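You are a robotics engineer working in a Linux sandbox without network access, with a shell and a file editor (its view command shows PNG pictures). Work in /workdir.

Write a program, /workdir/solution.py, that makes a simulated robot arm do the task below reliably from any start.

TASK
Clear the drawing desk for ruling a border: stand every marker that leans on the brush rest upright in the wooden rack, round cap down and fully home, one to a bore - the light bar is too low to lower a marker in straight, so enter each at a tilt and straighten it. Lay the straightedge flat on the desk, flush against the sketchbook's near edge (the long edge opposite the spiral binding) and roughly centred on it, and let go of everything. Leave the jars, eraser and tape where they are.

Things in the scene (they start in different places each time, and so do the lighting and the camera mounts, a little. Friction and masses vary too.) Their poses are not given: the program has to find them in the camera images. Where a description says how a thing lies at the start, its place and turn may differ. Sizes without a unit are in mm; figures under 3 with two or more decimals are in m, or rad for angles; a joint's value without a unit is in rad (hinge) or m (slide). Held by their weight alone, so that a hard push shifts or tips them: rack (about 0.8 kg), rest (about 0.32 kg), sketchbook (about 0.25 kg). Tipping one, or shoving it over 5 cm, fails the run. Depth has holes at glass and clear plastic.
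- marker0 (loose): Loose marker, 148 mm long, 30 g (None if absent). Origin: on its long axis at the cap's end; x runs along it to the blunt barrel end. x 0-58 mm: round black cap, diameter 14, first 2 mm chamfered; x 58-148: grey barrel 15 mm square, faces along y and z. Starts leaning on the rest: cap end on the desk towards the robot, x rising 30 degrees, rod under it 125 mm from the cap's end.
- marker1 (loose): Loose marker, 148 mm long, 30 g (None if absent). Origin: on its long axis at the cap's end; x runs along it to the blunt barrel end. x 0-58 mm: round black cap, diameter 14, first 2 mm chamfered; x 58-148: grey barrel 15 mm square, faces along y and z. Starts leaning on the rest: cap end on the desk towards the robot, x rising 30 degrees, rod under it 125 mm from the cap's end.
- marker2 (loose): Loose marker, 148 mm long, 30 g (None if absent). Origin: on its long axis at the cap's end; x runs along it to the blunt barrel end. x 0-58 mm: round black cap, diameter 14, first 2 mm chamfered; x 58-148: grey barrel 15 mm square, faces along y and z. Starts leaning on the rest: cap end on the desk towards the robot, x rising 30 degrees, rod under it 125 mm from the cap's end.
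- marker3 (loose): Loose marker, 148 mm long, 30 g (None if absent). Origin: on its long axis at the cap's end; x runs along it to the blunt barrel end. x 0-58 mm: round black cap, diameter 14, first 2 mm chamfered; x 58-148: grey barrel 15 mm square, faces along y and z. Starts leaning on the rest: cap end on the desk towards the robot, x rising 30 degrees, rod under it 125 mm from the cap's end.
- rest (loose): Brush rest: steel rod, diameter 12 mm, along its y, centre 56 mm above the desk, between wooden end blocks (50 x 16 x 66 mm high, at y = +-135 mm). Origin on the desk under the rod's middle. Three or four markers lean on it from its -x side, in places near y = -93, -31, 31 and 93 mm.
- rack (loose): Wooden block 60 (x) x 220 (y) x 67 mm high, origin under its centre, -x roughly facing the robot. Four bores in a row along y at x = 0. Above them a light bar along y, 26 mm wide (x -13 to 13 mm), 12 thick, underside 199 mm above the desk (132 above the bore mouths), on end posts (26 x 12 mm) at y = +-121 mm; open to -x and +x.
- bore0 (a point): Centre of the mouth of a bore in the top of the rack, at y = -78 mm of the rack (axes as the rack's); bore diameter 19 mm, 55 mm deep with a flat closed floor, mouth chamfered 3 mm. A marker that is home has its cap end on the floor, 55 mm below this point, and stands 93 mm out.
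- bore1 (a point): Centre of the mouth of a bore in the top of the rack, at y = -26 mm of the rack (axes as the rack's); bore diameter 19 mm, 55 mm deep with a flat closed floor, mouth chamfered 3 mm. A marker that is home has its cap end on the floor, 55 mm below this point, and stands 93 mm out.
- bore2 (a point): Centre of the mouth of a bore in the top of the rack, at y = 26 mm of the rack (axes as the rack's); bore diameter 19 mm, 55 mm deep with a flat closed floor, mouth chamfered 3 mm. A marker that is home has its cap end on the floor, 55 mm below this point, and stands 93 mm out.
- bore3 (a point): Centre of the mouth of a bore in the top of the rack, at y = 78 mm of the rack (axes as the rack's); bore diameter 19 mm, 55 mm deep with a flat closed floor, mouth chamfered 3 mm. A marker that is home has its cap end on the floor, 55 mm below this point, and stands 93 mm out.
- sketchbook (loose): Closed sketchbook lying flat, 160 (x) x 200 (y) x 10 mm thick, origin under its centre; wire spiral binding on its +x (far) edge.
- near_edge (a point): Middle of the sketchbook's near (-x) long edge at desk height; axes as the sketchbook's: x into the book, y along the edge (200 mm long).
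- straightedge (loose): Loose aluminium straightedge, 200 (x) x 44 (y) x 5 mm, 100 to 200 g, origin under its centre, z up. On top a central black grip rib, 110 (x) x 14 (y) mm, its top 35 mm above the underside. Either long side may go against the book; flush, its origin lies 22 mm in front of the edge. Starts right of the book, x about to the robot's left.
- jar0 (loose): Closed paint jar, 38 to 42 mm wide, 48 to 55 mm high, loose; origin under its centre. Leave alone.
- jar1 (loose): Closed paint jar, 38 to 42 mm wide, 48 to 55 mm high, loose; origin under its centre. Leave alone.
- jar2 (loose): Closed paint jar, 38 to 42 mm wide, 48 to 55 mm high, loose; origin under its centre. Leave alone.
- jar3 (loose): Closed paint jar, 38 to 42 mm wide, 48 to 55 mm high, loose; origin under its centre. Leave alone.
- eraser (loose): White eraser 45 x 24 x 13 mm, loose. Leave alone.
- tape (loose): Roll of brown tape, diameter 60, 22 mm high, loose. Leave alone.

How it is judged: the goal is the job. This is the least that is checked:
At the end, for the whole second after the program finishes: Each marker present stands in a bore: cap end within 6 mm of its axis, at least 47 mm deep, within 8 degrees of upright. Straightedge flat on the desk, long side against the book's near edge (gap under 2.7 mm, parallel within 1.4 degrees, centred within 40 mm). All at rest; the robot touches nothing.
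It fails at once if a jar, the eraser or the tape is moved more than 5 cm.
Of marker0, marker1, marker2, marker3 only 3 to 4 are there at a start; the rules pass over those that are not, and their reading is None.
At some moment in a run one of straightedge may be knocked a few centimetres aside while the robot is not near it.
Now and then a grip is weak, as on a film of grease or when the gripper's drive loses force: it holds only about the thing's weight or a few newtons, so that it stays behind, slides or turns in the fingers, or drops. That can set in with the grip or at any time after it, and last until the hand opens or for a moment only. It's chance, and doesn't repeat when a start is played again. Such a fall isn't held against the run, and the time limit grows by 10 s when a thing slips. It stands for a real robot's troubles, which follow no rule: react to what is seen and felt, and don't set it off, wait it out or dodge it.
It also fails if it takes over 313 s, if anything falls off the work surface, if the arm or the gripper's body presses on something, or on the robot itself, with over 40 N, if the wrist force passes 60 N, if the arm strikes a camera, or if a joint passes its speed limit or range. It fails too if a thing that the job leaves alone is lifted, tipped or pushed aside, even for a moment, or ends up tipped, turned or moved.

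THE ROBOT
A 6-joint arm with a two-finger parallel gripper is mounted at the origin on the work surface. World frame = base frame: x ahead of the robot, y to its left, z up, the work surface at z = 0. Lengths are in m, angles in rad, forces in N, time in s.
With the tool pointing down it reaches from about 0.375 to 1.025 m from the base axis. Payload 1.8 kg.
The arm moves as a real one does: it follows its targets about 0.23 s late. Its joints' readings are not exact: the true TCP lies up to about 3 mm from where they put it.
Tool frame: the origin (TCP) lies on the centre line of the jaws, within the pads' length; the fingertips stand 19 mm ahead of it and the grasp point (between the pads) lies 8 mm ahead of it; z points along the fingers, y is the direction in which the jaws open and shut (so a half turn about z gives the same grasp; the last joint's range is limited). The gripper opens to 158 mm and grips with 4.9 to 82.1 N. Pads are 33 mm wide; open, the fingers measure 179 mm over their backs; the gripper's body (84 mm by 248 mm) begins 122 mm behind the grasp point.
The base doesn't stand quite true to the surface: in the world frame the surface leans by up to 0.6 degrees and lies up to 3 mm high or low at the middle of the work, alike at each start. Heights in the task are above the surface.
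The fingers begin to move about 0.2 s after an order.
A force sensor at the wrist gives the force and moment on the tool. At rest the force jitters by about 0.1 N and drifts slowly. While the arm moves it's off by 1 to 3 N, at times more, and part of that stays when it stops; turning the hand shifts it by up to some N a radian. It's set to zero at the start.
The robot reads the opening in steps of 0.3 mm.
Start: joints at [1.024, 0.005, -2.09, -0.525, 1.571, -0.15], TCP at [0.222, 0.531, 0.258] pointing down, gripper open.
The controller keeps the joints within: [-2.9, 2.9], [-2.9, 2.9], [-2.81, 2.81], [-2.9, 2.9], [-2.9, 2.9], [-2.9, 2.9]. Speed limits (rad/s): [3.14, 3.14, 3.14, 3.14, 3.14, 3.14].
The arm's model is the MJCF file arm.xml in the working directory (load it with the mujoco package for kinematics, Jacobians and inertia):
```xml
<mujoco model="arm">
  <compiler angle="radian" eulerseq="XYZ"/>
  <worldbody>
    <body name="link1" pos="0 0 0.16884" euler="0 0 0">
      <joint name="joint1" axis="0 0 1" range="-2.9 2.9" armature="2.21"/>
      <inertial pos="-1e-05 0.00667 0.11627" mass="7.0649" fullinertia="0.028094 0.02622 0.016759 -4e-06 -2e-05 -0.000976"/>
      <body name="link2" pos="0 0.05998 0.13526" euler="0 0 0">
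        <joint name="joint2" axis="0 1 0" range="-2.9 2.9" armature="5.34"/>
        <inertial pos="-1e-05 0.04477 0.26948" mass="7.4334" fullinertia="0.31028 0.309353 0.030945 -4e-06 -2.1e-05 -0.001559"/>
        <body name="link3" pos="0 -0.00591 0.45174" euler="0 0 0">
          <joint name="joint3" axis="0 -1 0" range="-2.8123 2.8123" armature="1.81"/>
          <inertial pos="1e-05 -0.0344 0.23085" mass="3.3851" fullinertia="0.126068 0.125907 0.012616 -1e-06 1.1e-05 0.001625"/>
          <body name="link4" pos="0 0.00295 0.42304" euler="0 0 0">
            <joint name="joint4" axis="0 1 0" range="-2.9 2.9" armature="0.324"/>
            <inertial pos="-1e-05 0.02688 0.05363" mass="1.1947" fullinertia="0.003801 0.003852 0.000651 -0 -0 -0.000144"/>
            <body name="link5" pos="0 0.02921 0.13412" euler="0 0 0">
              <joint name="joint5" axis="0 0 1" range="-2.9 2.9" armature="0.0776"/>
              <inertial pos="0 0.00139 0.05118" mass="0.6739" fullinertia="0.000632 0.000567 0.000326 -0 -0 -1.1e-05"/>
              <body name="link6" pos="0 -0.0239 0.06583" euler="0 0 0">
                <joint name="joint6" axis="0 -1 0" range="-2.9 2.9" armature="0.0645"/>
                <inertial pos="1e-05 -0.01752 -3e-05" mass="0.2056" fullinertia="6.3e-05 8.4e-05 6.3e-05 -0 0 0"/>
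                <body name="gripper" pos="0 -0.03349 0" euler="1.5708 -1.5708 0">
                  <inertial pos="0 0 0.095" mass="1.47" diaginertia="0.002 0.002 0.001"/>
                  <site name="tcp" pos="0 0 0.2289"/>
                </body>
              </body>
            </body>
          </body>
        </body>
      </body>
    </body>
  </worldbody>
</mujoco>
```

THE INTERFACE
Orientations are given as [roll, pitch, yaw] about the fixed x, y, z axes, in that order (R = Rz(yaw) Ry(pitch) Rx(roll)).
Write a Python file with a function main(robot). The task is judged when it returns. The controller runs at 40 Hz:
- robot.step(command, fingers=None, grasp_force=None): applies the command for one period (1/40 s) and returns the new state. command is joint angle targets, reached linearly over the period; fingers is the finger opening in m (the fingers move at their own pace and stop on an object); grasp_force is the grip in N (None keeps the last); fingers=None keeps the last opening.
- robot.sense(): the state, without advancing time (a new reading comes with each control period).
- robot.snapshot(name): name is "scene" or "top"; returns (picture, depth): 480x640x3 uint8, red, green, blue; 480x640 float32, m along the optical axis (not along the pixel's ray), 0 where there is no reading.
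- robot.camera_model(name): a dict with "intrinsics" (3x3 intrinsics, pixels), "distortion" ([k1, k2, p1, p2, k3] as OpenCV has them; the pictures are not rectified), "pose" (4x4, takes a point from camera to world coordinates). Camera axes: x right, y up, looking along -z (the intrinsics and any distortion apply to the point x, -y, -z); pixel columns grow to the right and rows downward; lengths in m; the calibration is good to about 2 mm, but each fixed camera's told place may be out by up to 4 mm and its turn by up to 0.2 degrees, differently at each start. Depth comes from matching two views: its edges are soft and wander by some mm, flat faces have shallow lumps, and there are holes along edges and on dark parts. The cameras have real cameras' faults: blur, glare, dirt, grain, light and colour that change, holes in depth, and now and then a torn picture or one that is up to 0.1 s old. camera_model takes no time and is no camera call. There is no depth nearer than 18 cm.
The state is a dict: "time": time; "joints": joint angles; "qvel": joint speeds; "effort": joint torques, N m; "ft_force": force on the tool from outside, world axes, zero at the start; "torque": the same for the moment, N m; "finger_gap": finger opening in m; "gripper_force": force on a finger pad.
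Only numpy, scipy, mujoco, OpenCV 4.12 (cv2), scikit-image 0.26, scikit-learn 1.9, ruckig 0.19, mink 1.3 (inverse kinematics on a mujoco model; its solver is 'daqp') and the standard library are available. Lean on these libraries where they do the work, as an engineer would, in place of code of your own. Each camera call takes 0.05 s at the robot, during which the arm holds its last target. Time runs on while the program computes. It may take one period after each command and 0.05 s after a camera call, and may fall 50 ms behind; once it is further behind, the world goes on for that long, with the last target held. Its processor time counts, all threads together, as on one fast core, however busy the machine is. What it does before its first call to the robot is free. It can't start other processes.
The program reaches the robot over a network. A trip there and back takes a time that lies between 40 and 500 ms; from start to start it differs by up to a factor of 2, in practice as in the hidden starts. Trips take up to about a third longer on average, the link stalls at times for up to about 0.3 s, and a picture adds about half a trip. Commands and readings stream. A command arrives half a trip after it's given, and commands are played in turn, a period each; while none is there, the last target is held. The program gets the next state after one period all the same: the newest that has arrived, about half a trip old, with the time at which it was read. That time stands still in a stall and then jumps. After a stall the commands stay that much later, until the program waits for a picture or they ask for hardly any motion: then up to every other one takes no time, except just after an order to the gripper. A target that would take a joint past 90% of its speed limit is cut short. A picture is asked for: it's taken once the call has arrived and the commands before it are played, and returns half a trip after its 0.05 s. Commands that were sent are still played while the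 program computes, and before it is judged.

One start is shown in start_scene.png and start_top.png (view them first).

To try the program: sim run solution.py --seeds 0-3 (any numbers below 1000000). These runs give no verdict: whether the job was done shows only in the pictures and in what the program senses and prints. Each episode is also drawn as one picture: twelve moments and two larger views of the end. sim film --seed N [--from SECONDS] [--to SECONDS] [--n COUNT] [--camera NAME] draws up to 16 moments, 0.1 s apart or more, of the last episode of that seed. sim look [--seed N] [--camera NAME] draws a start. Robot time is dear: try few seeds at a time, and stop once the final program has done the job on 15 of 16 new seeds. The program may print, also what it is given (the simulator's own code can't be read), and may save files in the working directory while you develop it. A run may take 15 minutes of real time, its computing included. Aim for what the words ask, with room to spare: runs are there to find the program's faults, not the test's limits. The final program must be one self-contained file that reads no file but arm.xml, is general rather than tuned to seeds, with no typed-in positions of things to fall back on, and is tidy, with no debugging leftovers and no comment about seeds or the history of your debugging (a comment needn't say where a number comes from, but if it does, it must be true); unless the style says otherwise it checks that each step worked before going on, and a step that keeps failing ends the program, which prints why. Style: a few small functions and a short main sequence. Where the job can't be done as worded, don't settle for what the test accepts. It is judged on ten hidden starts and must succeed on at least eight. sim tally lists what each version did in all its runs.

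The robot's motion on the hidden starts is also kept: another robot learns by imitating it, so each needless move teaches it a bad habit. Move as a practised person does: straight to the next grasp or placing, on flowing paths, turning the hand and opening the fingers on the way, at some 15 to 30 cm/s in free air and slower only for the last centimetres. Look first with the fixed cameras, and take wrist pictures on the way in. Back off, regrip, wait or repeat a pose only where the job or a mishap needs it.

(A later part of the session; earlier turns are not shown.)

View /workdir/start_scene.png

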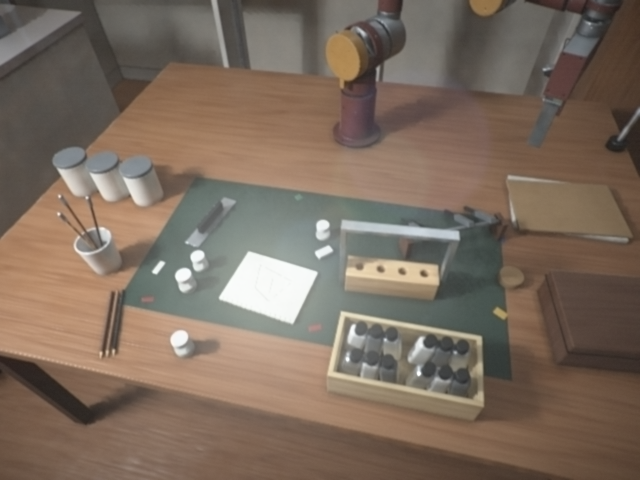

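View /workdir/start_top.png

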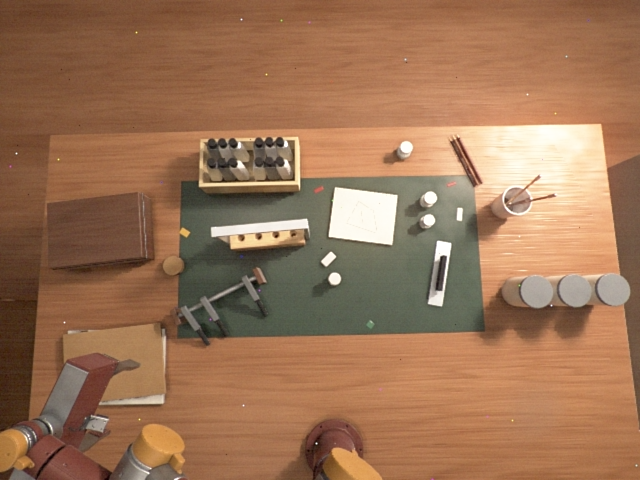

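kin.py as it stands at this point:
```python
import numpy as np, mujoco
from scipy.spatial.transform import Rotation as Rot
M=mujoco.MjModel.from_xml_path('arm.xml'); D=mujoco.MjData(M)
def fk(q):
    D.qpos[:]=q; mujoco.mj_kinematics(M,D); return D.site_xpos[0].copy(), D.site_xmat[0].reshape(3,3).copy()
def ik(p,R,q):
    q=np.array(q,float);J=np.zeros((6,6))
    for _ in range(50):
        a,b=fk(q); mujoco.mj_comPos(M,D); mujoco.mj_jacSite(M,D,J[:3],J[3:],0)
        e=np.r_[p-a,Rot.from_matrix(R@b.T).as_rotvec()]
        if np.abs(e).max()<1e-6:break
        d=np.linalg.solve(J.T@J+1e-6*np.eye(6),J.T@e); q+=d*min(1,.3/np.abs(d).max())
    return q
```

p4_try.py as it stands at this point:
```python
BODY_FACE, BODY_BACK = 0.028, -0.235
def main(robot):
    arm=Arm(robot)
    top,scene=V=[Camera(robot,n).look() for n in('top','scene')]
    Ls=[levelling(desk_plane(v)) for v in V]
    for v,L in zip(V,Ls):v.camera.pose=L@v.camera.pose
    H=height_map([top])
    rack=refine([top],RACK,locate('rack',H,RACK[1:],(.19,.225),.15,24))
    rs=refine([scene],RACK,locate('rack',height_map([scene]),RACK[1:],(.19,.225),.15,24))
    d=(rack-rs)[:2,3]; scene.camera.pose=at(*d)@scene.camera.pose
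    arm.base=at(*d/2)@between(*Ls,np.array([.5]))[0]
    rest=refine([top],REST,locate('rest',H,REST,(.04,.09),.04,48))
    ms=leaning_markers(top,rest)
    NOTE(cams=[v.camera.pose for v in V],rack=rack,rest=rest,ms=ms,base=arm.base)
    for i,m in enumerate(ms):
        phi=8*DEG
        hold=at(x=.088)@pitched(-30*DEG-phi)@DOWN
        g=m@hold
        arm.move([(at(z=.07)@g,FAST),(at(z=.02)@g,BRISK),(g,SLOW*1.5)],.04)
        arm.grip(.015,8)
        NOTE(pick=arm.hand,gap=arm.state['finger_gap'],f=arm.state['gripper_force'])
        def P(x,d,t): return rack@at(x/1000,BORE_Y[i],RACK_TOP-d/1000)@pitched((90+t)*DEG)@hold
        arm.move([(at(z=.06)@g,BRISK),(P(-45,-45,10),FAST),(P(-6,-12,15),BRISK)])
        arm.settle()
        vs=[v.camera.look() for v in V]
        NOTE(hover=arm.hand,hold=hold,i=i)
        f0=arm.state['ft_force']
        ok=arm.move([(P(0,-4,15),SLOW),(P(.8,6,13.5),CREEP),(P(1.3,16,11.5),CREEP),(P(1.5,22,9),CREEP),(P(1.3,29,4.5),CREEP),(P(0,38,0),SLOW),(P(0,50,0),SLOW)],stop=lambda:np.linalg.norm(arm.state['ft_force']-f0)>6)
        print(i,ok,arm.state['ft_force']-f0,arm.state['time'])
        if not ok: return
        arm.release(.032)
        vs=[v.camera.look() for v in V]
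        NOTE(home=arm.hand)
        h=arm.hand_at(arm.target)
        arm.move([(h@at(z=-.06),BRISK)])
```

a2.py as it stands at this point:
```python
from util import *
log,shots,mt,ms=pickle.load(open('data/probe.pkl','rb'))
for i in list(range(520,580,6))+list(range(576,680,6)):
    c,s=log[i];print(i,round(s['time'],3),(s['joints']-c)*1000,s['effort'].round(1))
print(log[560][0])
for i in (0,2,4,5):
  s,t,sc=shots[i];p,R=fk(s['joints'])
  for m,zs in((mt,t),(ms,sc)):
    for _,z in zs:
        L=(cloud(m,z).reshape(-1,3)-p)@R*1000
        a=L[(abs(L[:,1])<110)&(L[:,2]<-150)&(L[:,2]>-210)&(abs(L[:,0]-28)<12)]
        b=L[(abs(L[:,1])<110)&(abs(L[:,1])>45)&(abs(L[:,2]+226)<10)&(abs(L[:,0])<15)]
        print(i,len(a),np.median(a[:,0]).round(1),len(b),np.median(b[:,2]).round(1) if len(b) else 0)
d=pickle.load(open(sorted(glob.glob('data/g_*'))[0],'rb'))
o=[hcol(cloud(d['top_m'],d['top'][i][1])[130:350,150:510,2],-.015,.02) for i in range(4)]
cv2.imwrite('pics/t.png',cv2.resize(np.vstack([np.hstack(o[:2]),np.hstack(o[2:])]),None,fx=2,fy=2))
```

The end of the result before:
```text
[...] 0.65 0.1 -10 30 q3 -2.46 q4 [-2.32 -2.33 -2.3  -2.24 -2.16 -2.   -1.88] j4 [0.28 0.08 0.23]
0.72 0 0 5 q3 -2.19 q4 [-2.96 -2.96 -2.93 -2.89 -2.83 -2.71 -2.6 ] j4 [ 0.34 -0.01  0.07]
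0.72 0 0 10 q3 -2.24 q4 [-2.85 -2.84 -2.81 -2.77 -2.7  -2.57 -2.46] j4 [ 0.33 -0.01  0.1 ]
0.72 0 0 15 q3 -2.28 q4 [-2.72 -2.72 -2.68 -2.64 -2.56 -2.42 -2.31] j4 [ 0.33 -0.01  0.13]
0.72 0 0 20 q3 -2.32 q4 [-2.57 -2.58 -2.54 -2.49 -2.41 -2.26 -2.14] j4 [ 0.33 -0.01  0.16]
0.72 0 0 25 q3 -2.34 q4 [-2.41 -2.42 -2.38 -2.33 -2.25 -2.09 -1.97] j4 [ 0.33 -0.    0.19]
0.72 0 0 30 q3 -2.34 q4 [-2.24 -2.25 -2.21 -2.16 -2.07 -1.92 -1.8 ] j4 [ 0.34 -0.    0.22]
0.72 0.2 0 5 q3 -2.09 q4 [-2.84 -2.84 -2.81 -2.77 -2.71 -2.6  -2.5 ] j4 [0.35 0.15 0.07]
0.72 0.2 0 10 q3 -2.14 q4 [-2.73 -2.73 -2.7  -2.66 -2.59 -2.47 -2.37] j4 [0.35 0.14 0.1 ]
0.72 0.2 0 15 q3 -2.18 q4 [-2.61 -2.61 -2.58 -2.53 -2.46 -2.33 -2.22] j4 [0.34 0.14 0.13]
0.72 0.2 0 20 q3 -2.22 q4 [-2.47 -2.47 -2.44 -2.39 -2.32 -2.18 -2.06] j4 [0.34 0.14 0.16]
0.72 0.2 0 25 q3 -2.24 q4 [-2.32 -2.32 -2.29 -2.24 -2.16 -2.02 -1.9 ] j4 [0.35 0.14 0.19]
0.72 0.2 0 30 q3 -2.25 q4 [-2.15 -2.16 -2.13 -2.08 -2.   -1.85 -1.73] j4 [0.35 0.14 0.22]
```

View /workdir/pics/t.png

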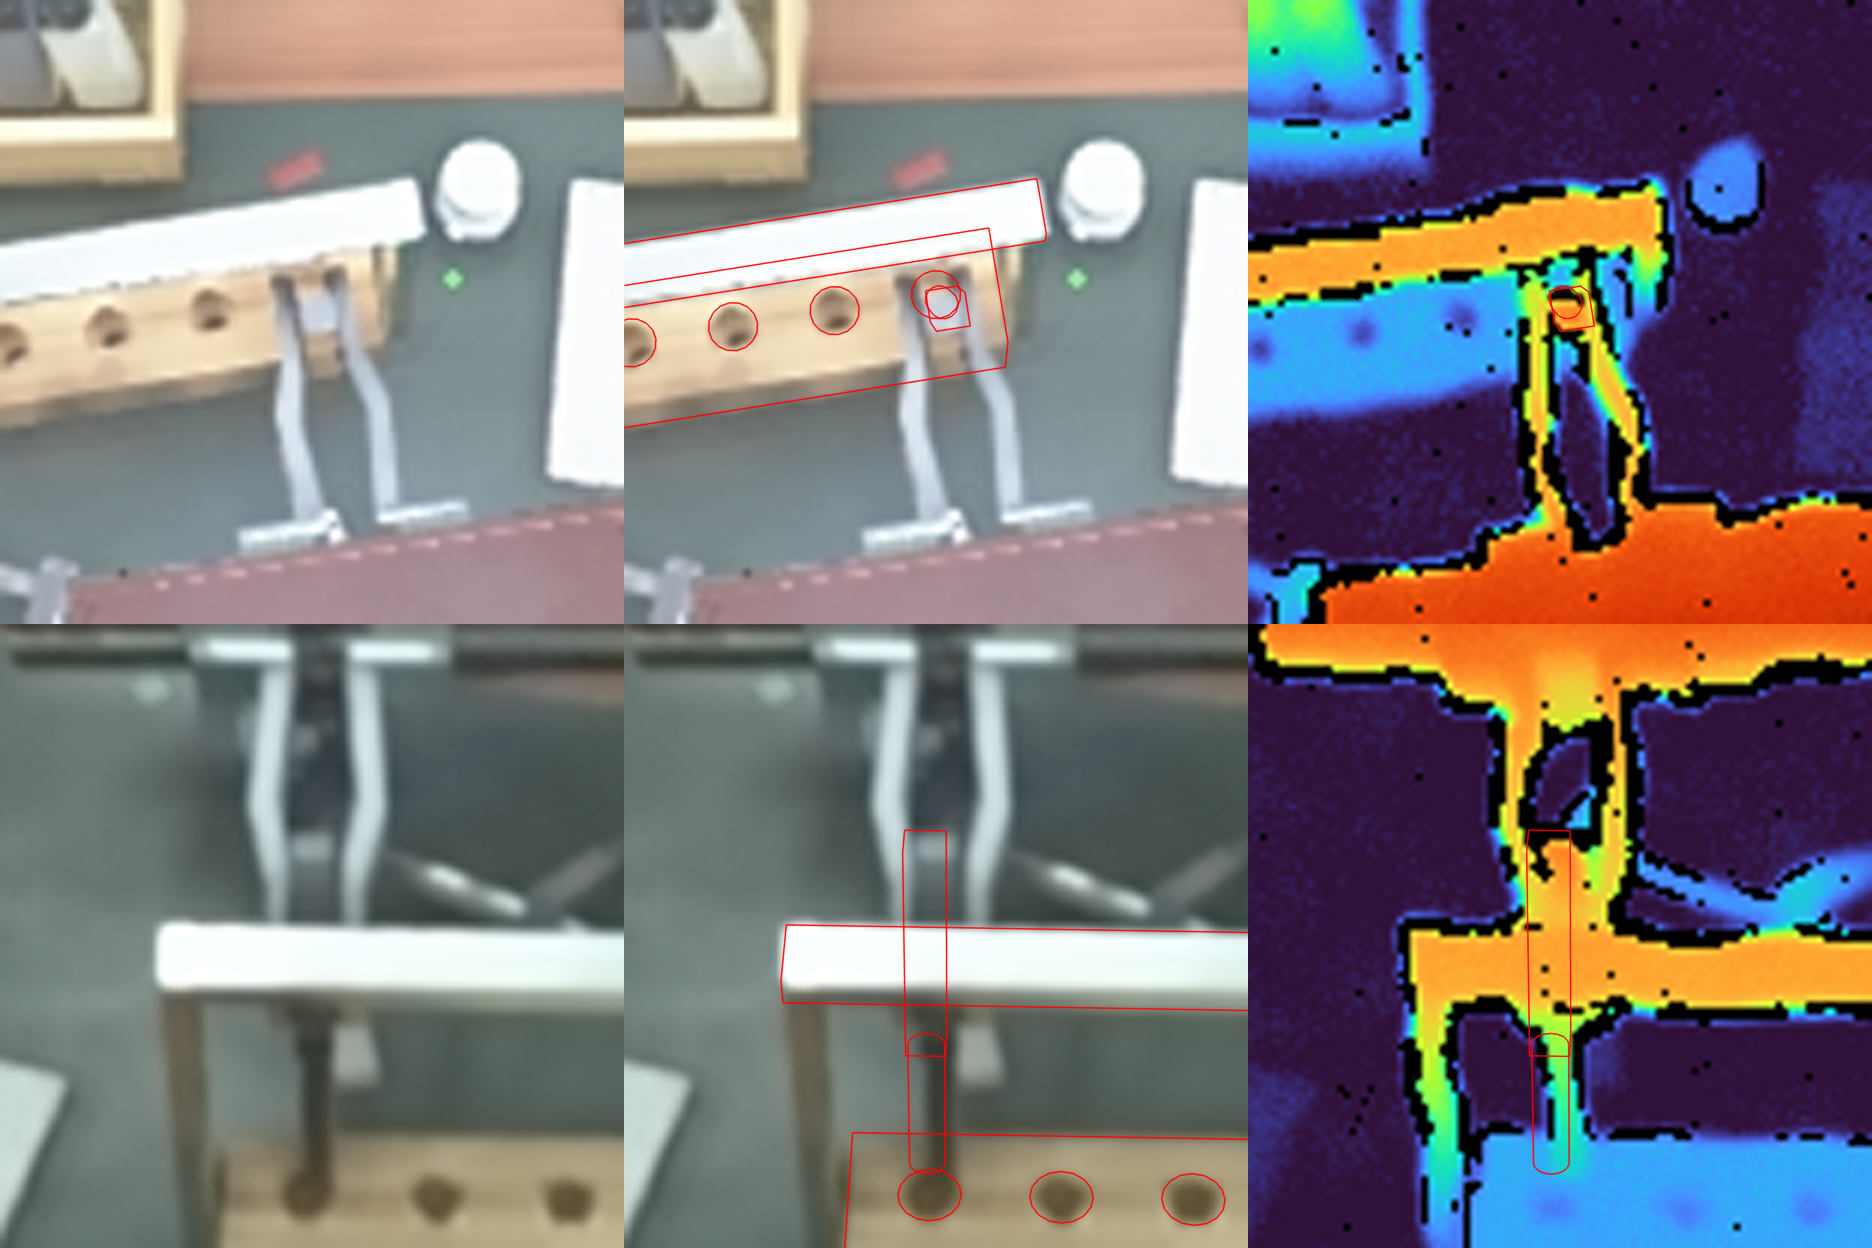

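```bash
cd /workdir; python - <<'E'
s=open('p4_try.py').read()
s=s[:s.index("    for i,m in enumerate(ms)")]+'''
    m=ms[-1];i=3
    hold=at(x=.085)@pitched(-48*DEG)@DOWN
    g=m@hold
    P0=top.cloud();P0=P0[P0[:,2]>.1]
    c=np.linalg.norm(np.maximum(np.abs(carry(inv(g),P0)-[-.014,0,-.1785])-[.044,.124,.0565],0),axis=1).min()
    print('clear',c)
    if c<.012:return
    arm.move([(at(z=.07)@g,FAST),(at(z=.02)@g,BRISK),(g,SLOW*1.5)],.04)
    arm.settle(.002)
    arm.grip(.015,8)
    vs=[v.camera.look() for v in V]
    NOTE(pick=arm.hand,m=m,gap=arm.state['finger_gap'],f=arm.state['ft_force'])
    def P(x,d,t): return rack@at(x/1000,BORE_Y[i],RACK_TOP-d/1000)@pitched((90+t)*DEG)@hold
    arm.move([(at(z=.06)@g,BRISK),(P(-45,-45,10),FAST),(P(-9,-14,14),BRISK)])
    arm.settle()
    vs=[v.camera.look() for v in V]
    NOTE(hover=arm.hand,hold=hold,i=i)
    vs=[v.camera.look() for v in V]
'''
open('p4_try.py','w').write(s)
E
rm data/r_*; cat p1_geo.py p2_see.py p3_arm.py p4_try.py rec.py > dev.py; sim run dev.py --seeds 0-7 | grep -v drawn
cat > a5.py <<'E'
exec(open('ld.py').read())
def runs():
  for f in sorted(glob.glob('data/r_*')):
    ms,L=pickle.load(open(f,'rb'));N={};S=[]
    for e in L:
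        if e[0]=='note':N.update(e[1])
        if e[0]=='snap':S.append(e)
    if 'hover' not in N:continue
    C={}
    for n,T in zip(('top','scene'),N['cams']):C[n]=Camera(Fake({n+'_m':ms[n]}),n);C[n].pose=T
    yield N,[View(C[e[1]],e[2][0].astype(np.float32),e[2][1]) for e in S]
def face(v,hand):
    P=cv2.transform(v.camera.rays*v.depth[...,None],(inv(hand)@v.camera.pose)[:3]).reshape(-1,3)*1000
    a=P[(abs(P[:,0]-28)<16)&(abs(P[:,1])<145)&(abs(P[:,2]+188)<65)]
    if len(a)<200:return np.zeros(6)
    x=np.median(a[:,0]);a=a[abs(a[:,0]-x)<4];y=np.percentile(a[abs(a[:,2]+188)<30,1],[2,98]);b=a[abs(a[:,1]-y.mean())>60];z=np.percentile(b[:,2],[4,96])
    return np.r_[x,y.mean(),z.mean(),np.ptp(y),np.ptp(z),len(a)]
if __name__=='__main__':
  o=[]
  for N,V in runs():
    m=N['hover']@inv(N['hold']);cen=m[:3,3]+[-.01,0,.07]
    print(N['f'],'pick',face(V[3],N['pick']),'\n    top',face(V[4],N['hover']),face(V[6],N['hover'])[:3],'scene',face(V[5],N['hover']),face(V[7],N['hover'])[:3])
    th=[(MARKER,m),(RACK+BORES,N['rack'])]
    o.append(np.vstack([np.hstack([draw(v,[],cen,h,6),draw(v,th,cen,h,6)]) for v,h in((V[4],(20,20)),(V[5],(20,40)))]))
  cv2.imwrite('pics/t.png',np.vstack([np.hstack((o+o)[i:i+4]) for i in(0,4)]))
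E
python a5.py
```

View /workdir/pics/t.png

```text
seed 0: ran (8.37 s, 0.21 s of it while the program computed)
  peaks (forces smoothed over 0.04 s; joint_speed as a share of its limit): {'wrist_N': 2.32, 'joint_speed': 0.51}
  printed:
    data/r_468853.pkl
    clear 0.08385938566872615
seed 1: ran (9.22 s, 0.22 s of it while the program computed)
  peaks (forces smoothed over 0.04 s; joint_speed as a share of its limit): {'wrist_N': 2.1, 'joint_speed': 0.51}
  printed:
    data/r_454028.pkl
    clear 0.04008392220664295
seed 2: ran (8.91 s, 0.23 s of it while the program computed)
  peaks (forces smoothed over 0.04 s; joint_speed as a share of its limit): {'wrist_N': 4.43, 'joint_speed': 0.51}
  printed:
    data/r_463732.pkl
    clear 0.024964891818865326
seed 3: ran (9.22 s, 0.22 s of it while the program computed)
  peaks (forces smoothed over 0.04 s; joint_speed as a share of its limit): {'wrist_N': 2.04, 'joint_speed': 0.51}
  printed:
    data/r_477006.pkl
    clear 0.04894390719550348
seed 4: ran (10.17 s, 0.21 s of it while the program computed)
  peaks (forces smoothed over 0.04 s; joint_speed as a share of its limit): {'wrist_N': 18.75, 'joint_speed': 0.52}
  printed:
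    data/r_454713.pkl
    clear 0.027163218098266023
seed 5: ran (9.04 s, 0.21 s of it while the program computed)
  peaks (forces smoothed over 0.04 s; joint_speed as a share of its limit): {'wrist_N': 2.32, 'joint_speed': 0.51}
  printed:
    data/r_462864.pkl
    clear 0.015539797827391982
seed 6: ran (5.51 s, 0.21 s of it while the program computed)
  peaks (forces smoothed over 0.04 s; joint_speed as a share of its limit): {'wrist_N': 2.03, 'joint_speed': 0.15}
  printed:
    data/r_490922.pkl
    clear 0.07489593695491185
    Traceback (most recent call last):
      File "/workdir/dev.py", line 442, in main
        try: _main(_Rec(robot))
             ~~~~~^^^^^^^^^^^^^
      File "/workdir/dev.py", line 419, in main
        arm.move([(at(z=.06)@g,BRISK),(P(-45,-45,10),FAST),(P(-9,-14,14),BRISK)])
        ~~~~~~~~^^^^^^^^^^^^^^^^^^^^^^^^^^^^^^^^^^^^^^^^^^^^^^^^^^^^^^^^^^^^^^^^^
      File "/workdir/dev.py", line 358, in move
        path, starts = self.plan(legs)
                       ~~~~~~~~~^^^^^^
      File "/workdir/dev.py", line 344, in plan
        knots.append(self.joints_for(hand, knots[-1]))
                     ~~~~~~~~~~~~~~~^^^^^^^^^^^^^^^^^
      File "/workdir/dev.py", line 332, in joints_for
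        raise Mishap("a pose is out of reach")
    program.Mishap: a pose is out of reach
seed 7: ran (8.89 s, 0.21 s of it while the program computed)
  peaks (forces smoothed over 0.04 s; joint_speed as a share of its limit): {'wrist_N': 2.31, 'joint_speed': 0.51}
  printed:
    data/r_451176.pkl
    clear 0.05116024610371869
8 run
[-0.4 -1.   0.6] pick [  23.6   -0.7 -194.7  228.9   85.4 2537. ] 
    top [  25.3   -0.8 -194.6  226.5   84.1 3159. ] [  24.5   -0.8 -194.3] scene [  24.5   -1.4 -186.7  225.9   86.  4415. ] [  24.2   -2.  -186.9]
[-0.6  1.1 -0.5] pick [  24.6   -6.7 -192.5  227.2   85.6 2221. ] 
    top [  23.6   -4.8 -193.2  230.5   84.9 2992. ] [  23.2   -5.4 -193.2] scene [  23.1   -3.2 -182.1  228.3   85.2 4271. ] [  22.8   -3.3 -182.7]
[-0.3 -1.4  0.8] pick [  22.2   -5.9 -194.9  233.1   84.7 1824. ] 
    top [  23.7   -0.  -195.9  227.6   84.2 2974. ] [  23.2   -0.4 -194.5] scene [  24.3   -0.1 -188.1  227.8   84.4 4072. ] [  24.    -0.9 -187.5]
[ 0.4 -0.6 -0.5] pick [  24.    -0.3 -197.5  226.4   84.5 2108. ] 
    top [  27.2   -0.5 -191.4  226.5   85.4 3271. ] [  26.6   -0.7 -192. ] scene [  26.5   -0.8 -184.8  226.3   83.5 3983. ] [  26.1   -2.  -184.7]
[-0.1 -0.   0.2] pick [  25.    -1.2 -199.6  223.7   86.4 1901. ] 
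    top [  29.3   -2.4 -192.   228.6   85.2 3122. ] [  28.9   -2.9 -192.1] scene [  28.5   -1.7 -183.8  223.    84.4 4080. ] [  28.2   -1.7 -183.8]
[ 1.3 -1.2 -0.8] pick [  24.     2.  -200.3  235.7   85.3 1787. ] 
    top [  26.     0.6 -195.4  229.    86.3 3374. ] [  25.4   -0.9 -195.8] scene [  28.4   -0.9 -187.6  228.3   86.3 3967. ] [  28.4   -1.  -187.1]
[-0.1  0.2 -0.6] pick [  23.7    2.6 -193.8  232.1   84.9 2058. ] 
    top [  22.7    0.7 -193.3  227.1   85.2 3117. ] [  21.9    0.7 -192.8] scene [  23.4    0.1 -186.7  227.    83.  4062. ] [  23.4    0.1 -187. ]
```

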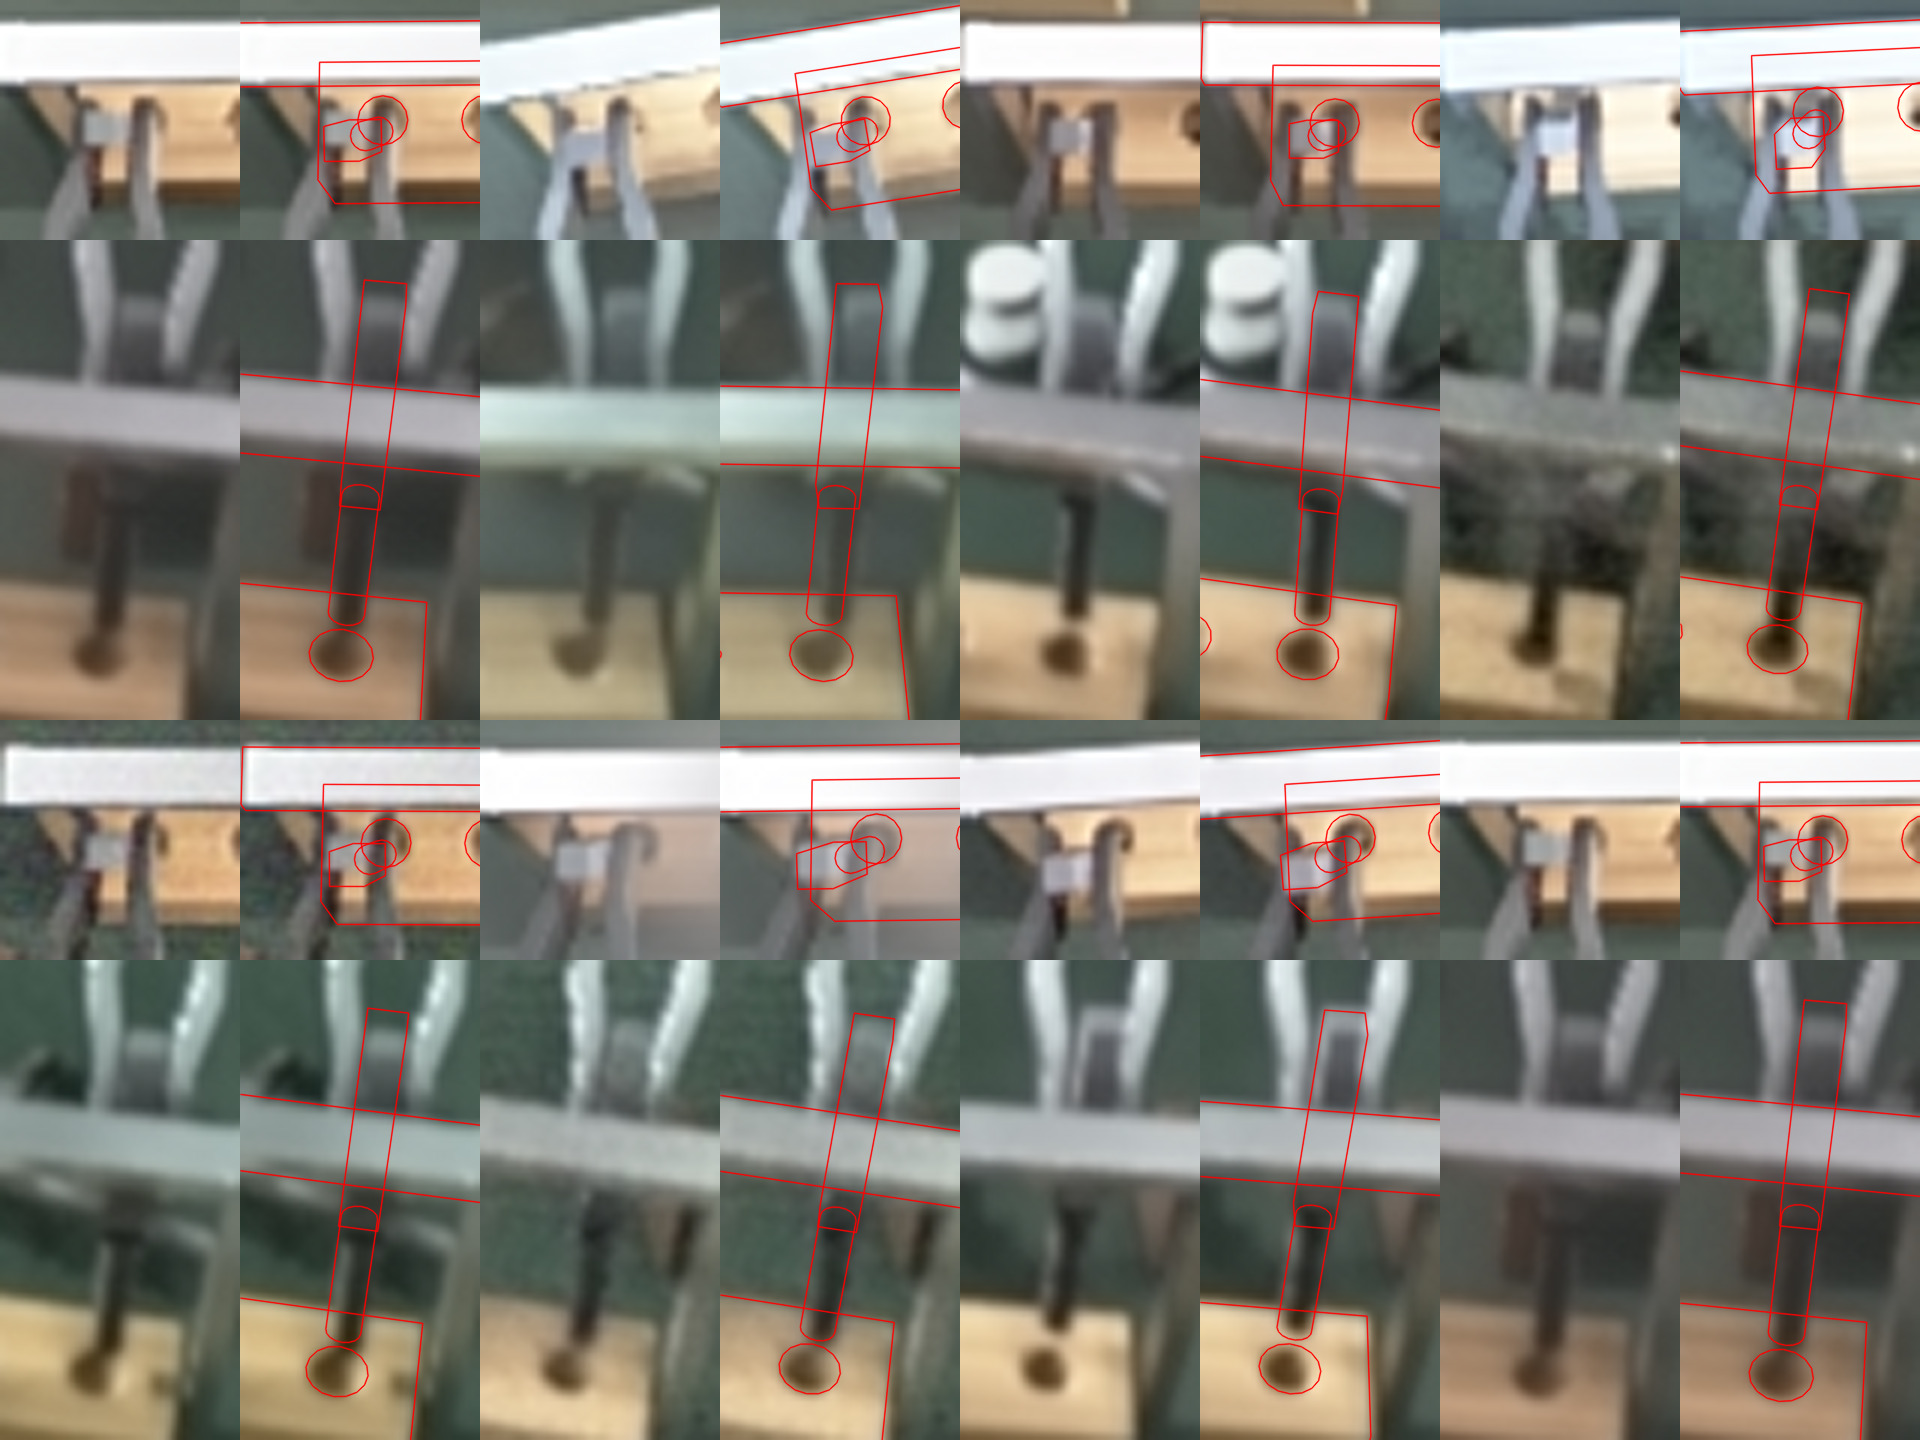

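```bash
cd /workdir; cat > a6.py <<'E'
exec(open('a5.py').read().split("if __name__=='__main__':\n  o=[]\n  for N,V")[0])
ms,L=load(454713)
import kin
for e in L:
    if e[0]=='step' and np.linalg.norm(e[4]['ft_force'])>3:s=e[4];print(round(s['time'],2),s['ft_force'],s['torque'],kin.fk(s['joints'])[0]*1000,s['finger_gap'])
    elif e[0]!='step':print(e[0])
np.set_printoptions(precision=0)
for N,V in runs():
    m=N['hover']@inv(N['hold'])
    s=np.arange(0,.16,.008)
    for y in (-.003,0,.003):print(V[5].behind(carry(m,np.c_[s,0*s+y,0*s-.007]))*1000)
    print(' top',V[4].behind(carry(m,[[.148,y,z] for y in(-.003,0,.003) for z in(-.006,-.003,0,.003)]))*1000)
E
python a6.py
```

```text
snap
snap
note
3.29 [-1.2  1.3  2.5] [0.1 0.1 0.1] [612.2 213.1  67.3] 0.040092
3.32 [-1.6  1.3  3.8] [0.2 0.3 0.1] [611.8 213.4  65.4] 0.040092
3.34 [-2.5  1.5  4.7] [0.3 0.6 0.1] [611.4 213.7  63.7] 0.040092
3.37 [-3.4  2.4  6.2] [0.5 0.9 0.2] [611.2 214.1  62.3] 0.040092
3.39 [-4.5  2.4  7.6] [0.6 1.3 0.2] [611.  214.4  61.1] 0.040092
3.42 [-5.9  2.3  9.4] [0.8 1.7 0.3] [610.9 214.7  60.1] 0.040092
3.44 [-6.5  2.2 10.8] [0.8 1.9 0.3] [610.8 215.   59.2] 0.040092
3.47 [-7.6  2.5 11.6] [0.9 2.2 0.4] [610.8 215.3  58.6] 0.040092
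3.49 [-8.5  2.8 12.6] [1.  2.4 0.4] [610.7 215.5  58. ] 0.040092
3.52 [-9.1  3.  12.8] [1.1 2.4 0.4] [610.7 215.8  57.5] 0.040092
3.54 [-10.4   2.7  15.5] [1.1 2.9 0.5] [610.7 215.9  57.2] 0.040092
3.57 [-8.5  2.9 14.6] [1.1 2.4 0.4] [610.9 216.   57. ] 0.040092
3.59 [-7.2  3.5 11.7] [1.1 2.  0.3] [611.2 215.9  56.7] 0.040092
3.62 [-8.   3.  13.7] [1.1 2.3 0.4] [611.5 215.9  56.6] 0.040092
3.64 [-8.3  3.2 14.4] [1.1 2.4 0.4] [611.5 215.9  56.5] 0.040092
3.67 [-9.4  2.7 15.1] [1.2 2.7 0.4] [611.6 215.9  56.4] 0.040092
3.69 [-9.9  2.4 16. ] [1.1 2.9 0.5] [611.6 216.   56.4] 0.040092
3.72 [-8.9  2.7 14.5] [1.  2.6 0.5] [611.6 216.   56.3] 0.040092
3.74 [-8.6  3.3 13.4] [1.1 2.4 0.4] [611.6 216.1  56.1] 0.040092
3.77 [-9.1  3.5 14.1] [1.2 2.5 0.4] [611.5 216.2  56. ] 0.040092
3.79 [-9.3  3.5 14.3] [1.2 2.6 0.4] [611.5 216.2  55.9] 0.040092
3.82 [-9.3  3.5 14.4] [1.2 2.6 0.4] [611.6 216.2  55.9] 0.040092
3.84 [-9.7  3.3 14.7] [1.2 2.6 0.4] [611.6 216.2  55.9] 0.040092
3.87 [-9.7  3.1 14.8] [1.1 2.7 0.5] [611.6 216.2  55.9] 0.040092
3.89 [-9.7  3.1 15. ] [1.1 2.7 0.5] [611.6 216.2  55.9] 0.040092
3.92 [-10.    3.2  15.1] [1.2 2.7 0.5] [611.6 216.2  55.9] 0.040092
3.94 [-9.9  3.2 15.1] [1.2 2.8 0.5] [611.6 216.2  55.9] 0.040092
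3.97 [-10.    3.2  15.2] [1.2 2.8 0.5] [611.6 216.2  55.9] 0.040092
3.97 [-10.    3.2  15.2] [1.2 2.8 0.5] [611.6 216.2  55.9] 0.040092
3.97 [-10.    3.2  15.2] [1.2 2.8 0.5] [611.6 216.2  55.9] 0.040092
3.97 [-10.    3.2  15.2] [1.2 2.8 0.5] [611.6 216.2  55.9] 0.040092
3.97 [-10.    3.2  15.2] [1.2 2.8 0.5] [611.6 216.2  55.9] 0.040092
3.97 [-10.    3.2  15.2] [1.2 2.8 0.5] [611.6 216.2  55.9] 0.040092
3.97 [-10.    3.2  15.2] [1.2 2.8 0.5] [611.6 216.2  55.9] 0.040092
3.97 [-10.    3.2  15.2] [1.2 2.8 0.5] [611.6 216.2  55.9] 0.040092
3.97 [-10.    3.2  15.2] [1.2 2.8 0.5] [611.6 216.2  55.9] 0.040092
4.19 [-10.1   2.8  15.2] [1.1 2.8 0.5] [611.6 216.2  55.9] 0.040092
4.22 [-10.1   3.   15.4] [1.2 2.8 0.5] [611.6 216.2  55.9] 0.040092
4.24 [-10.1   3.   15.4] [1.2 2.8 0.5] [611.6 216.2  55.9] 0.040092
4.27 [-10.1   3.1  15.3] [1.2 2.8 0.5] [611.6 216.2  55.9] 0.040092
4.29 [-10.1   3.   15.3] [1.2 2.8 0.5] [611.6 216.2  55.9] 0.040092
4.32 [-10.1   3.   15.3] [1.2 2.8 0.5] [611.6 216.2  55.9] 0.040092
4.34 [-10.    3.1  15.3] [1.2 2.8 0.5] [611.6 216.2  55.9] 0.040092
4.37 [-10.1   3.   15.4] [1.2 2.8 0.5] [611.6 216.2  55.9] 0.040092
4.39 [-10.1   3.1  15.3] [1.2 2.8 0.5] [611.6 216.2  55.9] 0.040092
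4.42 [-10.1   3.   15.3] [1.2 2.8 0.5] [611.6 216.2  55.9] 0.040092
4.44 [-10.1   3.1  15.4] [1.2 2.8 0.5] [611.6 216.2  55.9] 0.040092
4.47 [-10.1   3.1  15.2] [1.2 2.8 0.5] [611.6 216.2  55.9] 0.040092
4.49 [-10.1   3.2  15.3] [1.2 2.8 0.5] [611.6 216.2  55.9] 0.040092
4.52 [-10.3   3.   15.4] [1.2 2.8 0.5] [611.6 216.2  55.9] 0.040092
4.54 [-10.2   3.1  15.4] [1.2 2.8 0.5] [611.6 216.2  55.9] 0.040092
4.57 [-10.1   3.   15.3] [1.2 2.8 0.5] [611.6 216.2  55.9] 0.040092
4.59 [-10.1   3.1  15.3] [1.2 2.8 0.5] [611.6 216.2  55.9] 0.040092
4.62 [-10.1   3.   15.2] [1.2 2.8 0.5] [611.6 216.2  55.9] 0.040092
4.64 [-10.3   3.   15.4] [1.2 2.8 0.5] [611.6 216.2  55.9] 0.040092
4.67 [-10.1   2.9  15.3] [1.2 2.8 0.5] [611.6 216.2  55.9] 0.040092
4.69 [-10.    3.1  15.3] [1.2 2.8 0.5] [611.6 216.2  55.9] 0.040092
4.72 [-10.3   3.   15.4] [1.2 2.8 0.5] [611.6 216.2  55.9] 0.040092
4.74 [-10.1   3.1  15.4] [1.2 2.8 0.5] [611.6 216.2  55.9] 0.040092
4.77 [-10.2   3.   15.4] [1.2 2.8 0.5] [611.6 216.2  55.9] 0.040092
4.79 [-10.2   3.   15.5] [1.2 2.8 0.5] [611.6 216.2  55.9] 0.040092
4.82 [-10.    3.1  15.4] [1.2 2.8 0.5] [611.6 216.2  55.9] 0.040092
4.84 [-2.   7.9  5.3] [ 1.2  0.2 -0.3] [612.1 216.4  55.8] 0.037779
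4.87 [1.5 2.3 1.4] [-0.  -0.4 -0. ] [612.7 214.5  55.2] 0.03341
snap
snap
note
snap
snap
note
snap
snap
[ 11.   7.  24.  14.  25.  nan  nan  35.  nan   7. -41. -52. -47. -34. -16.  -5.  -4.   0.  14.  nan]
[  8.   0.   2.   3.   5.   3.   7.   6.  -7.  -4. -47. -52. -42. -36. -17.  -8.  -4.  -6.   5.  nan]
[  7.   2.   6.   0.   7.  -5.   1.  -1.  -4.  -8. -46. -54. -42. -32. -14.  -5.  -3.  -7.  13. 234.]
 top [  8.  nan  nan 144.   4.  18.  nan  nan   4.  12.  nan  nan]
[ 20.  31.  61.  nan  nan  nan  12.   5.   2. -12. -51. -54. -43. -35.  -2.  13.  32.  nan  nan  nan]
[ 20.  26.  25.  44.  39.   8.   6.   0.  -5. -11. -52. -55. -43. -34. -10.  -1.   2.  -5.   2.  nan]
[ 13.   2.   6.  14.   5.   0.   3.   2.   1. -12. -55. -54. -47. -33. -14.   0.  -0.  -1.   4.  nan]
 top [14. 10. 10. 37.  8.  1.  3. 22. 15.  3.  1. 10.]
[ 17.   4.  15.  nan  57.  47.  13.  14.  16.  nan  nan -54. -43. -35.  -9.  -1.   0.   2.   4.  nan]
[ 13.  -3.   5.  22.   3.   4.   3.   2.   5.  -3.  nan -51. -45. -37. -12.  -1.  -1.  -2.   1.  41.]
[ 11.   5.   1.   2.   1.   2.  -1.  -1.   1.   3.  nan -54. -46. -35. -20.   0.   1.   2.   0.  17.]
 top [ 9. -3.  0.  9.  5. -1. -2.  7.  6.  1.  1.  8.]
[ -3. -11.  -9.  -9. -11. -11.  -7.   1.  10.  -6. -35. -52. -43. -35. -19.  -4.  -3.   5.  nan 307.]
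[-10. -14.  -7.  -2.  -3.  -9. -12. -10.  -6.  -7. -37. -54. -43. -39. -19.  -7.  -5.  -5.  nan 316.]
[ -9. -10.  -4.  nan  nan  nan  -4.  -5.  -6.  -5. -30. -50. -46. -36. -21.  -4.  -3.  14.  nan 323.]
 top [ 6.  7. 36. nan  8.  8. 19. nan 18. 16. 18. 30.]
[  5.   2.  21.  nan  16.  29.  34.   5.  nan   4. -44. -52. -44. -33.  -9.  -1.  13.  nan  nan  nan]
[ -3.  -3.  -4.  -8.  -3.  -2.  -4.  -7.   2.  -7. -47. -54. -43. -30. -13.  -8.   0.  10.  14. 273.]
[ -4.  -7. -10.   0. -10.  -6. -10.  -8.  -7. -10. -35. -52. -44. -31. -10.  -4.  -6.  -4.  14.  nan]
 top [ 11.  25.  nan 129.   8.  25.  47.  nan   7.  15.  26.  58.]
[ 14.   8.  42.  23.  32.  -1.   8.  -9.  -4. -26. -51. -57. -47. -37. -12.  -8. -10.   3.  nan  nan]
[  4.  -4.  10.  -3.   0.  -8.  -9. -10. -12. -20. -50. -54. -46. -35. -20.  -9. -12.  -7.  -8.  nan]
[  0.  -7.  -4.  -2.  -3.  -1.  10.  -9.  -4. -23. -55. -56. -45. -40. -15.  -9. -11.  -9.  -8.  nan]
 top [ 5. -2. -1. 26.  1. nan -1.  5.  9. -0.  3.  2.]
[ 21.   4.  13.  44.  33.  nan   9.  21.   3.   8. -37. -53. -46. -36.  nan  -3.  -0.   1.   6.  24.]
[ 19.   5.   4.   1.   4.   1.   0.   5.   4.   1.  nan -56. -45. -31.  -5.  -1.  -1.  -1.  -1.  14.]
[ 19.  13.   2.   4.   5.  11.   7.  14.   3.   9.  nan -52. -46. -33.  -5.   4.   1.   2.   3.  13.]
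 top [26.  1. -1.  6. 24. -1. -0.  3. 10.  3. -2.  5.]
```

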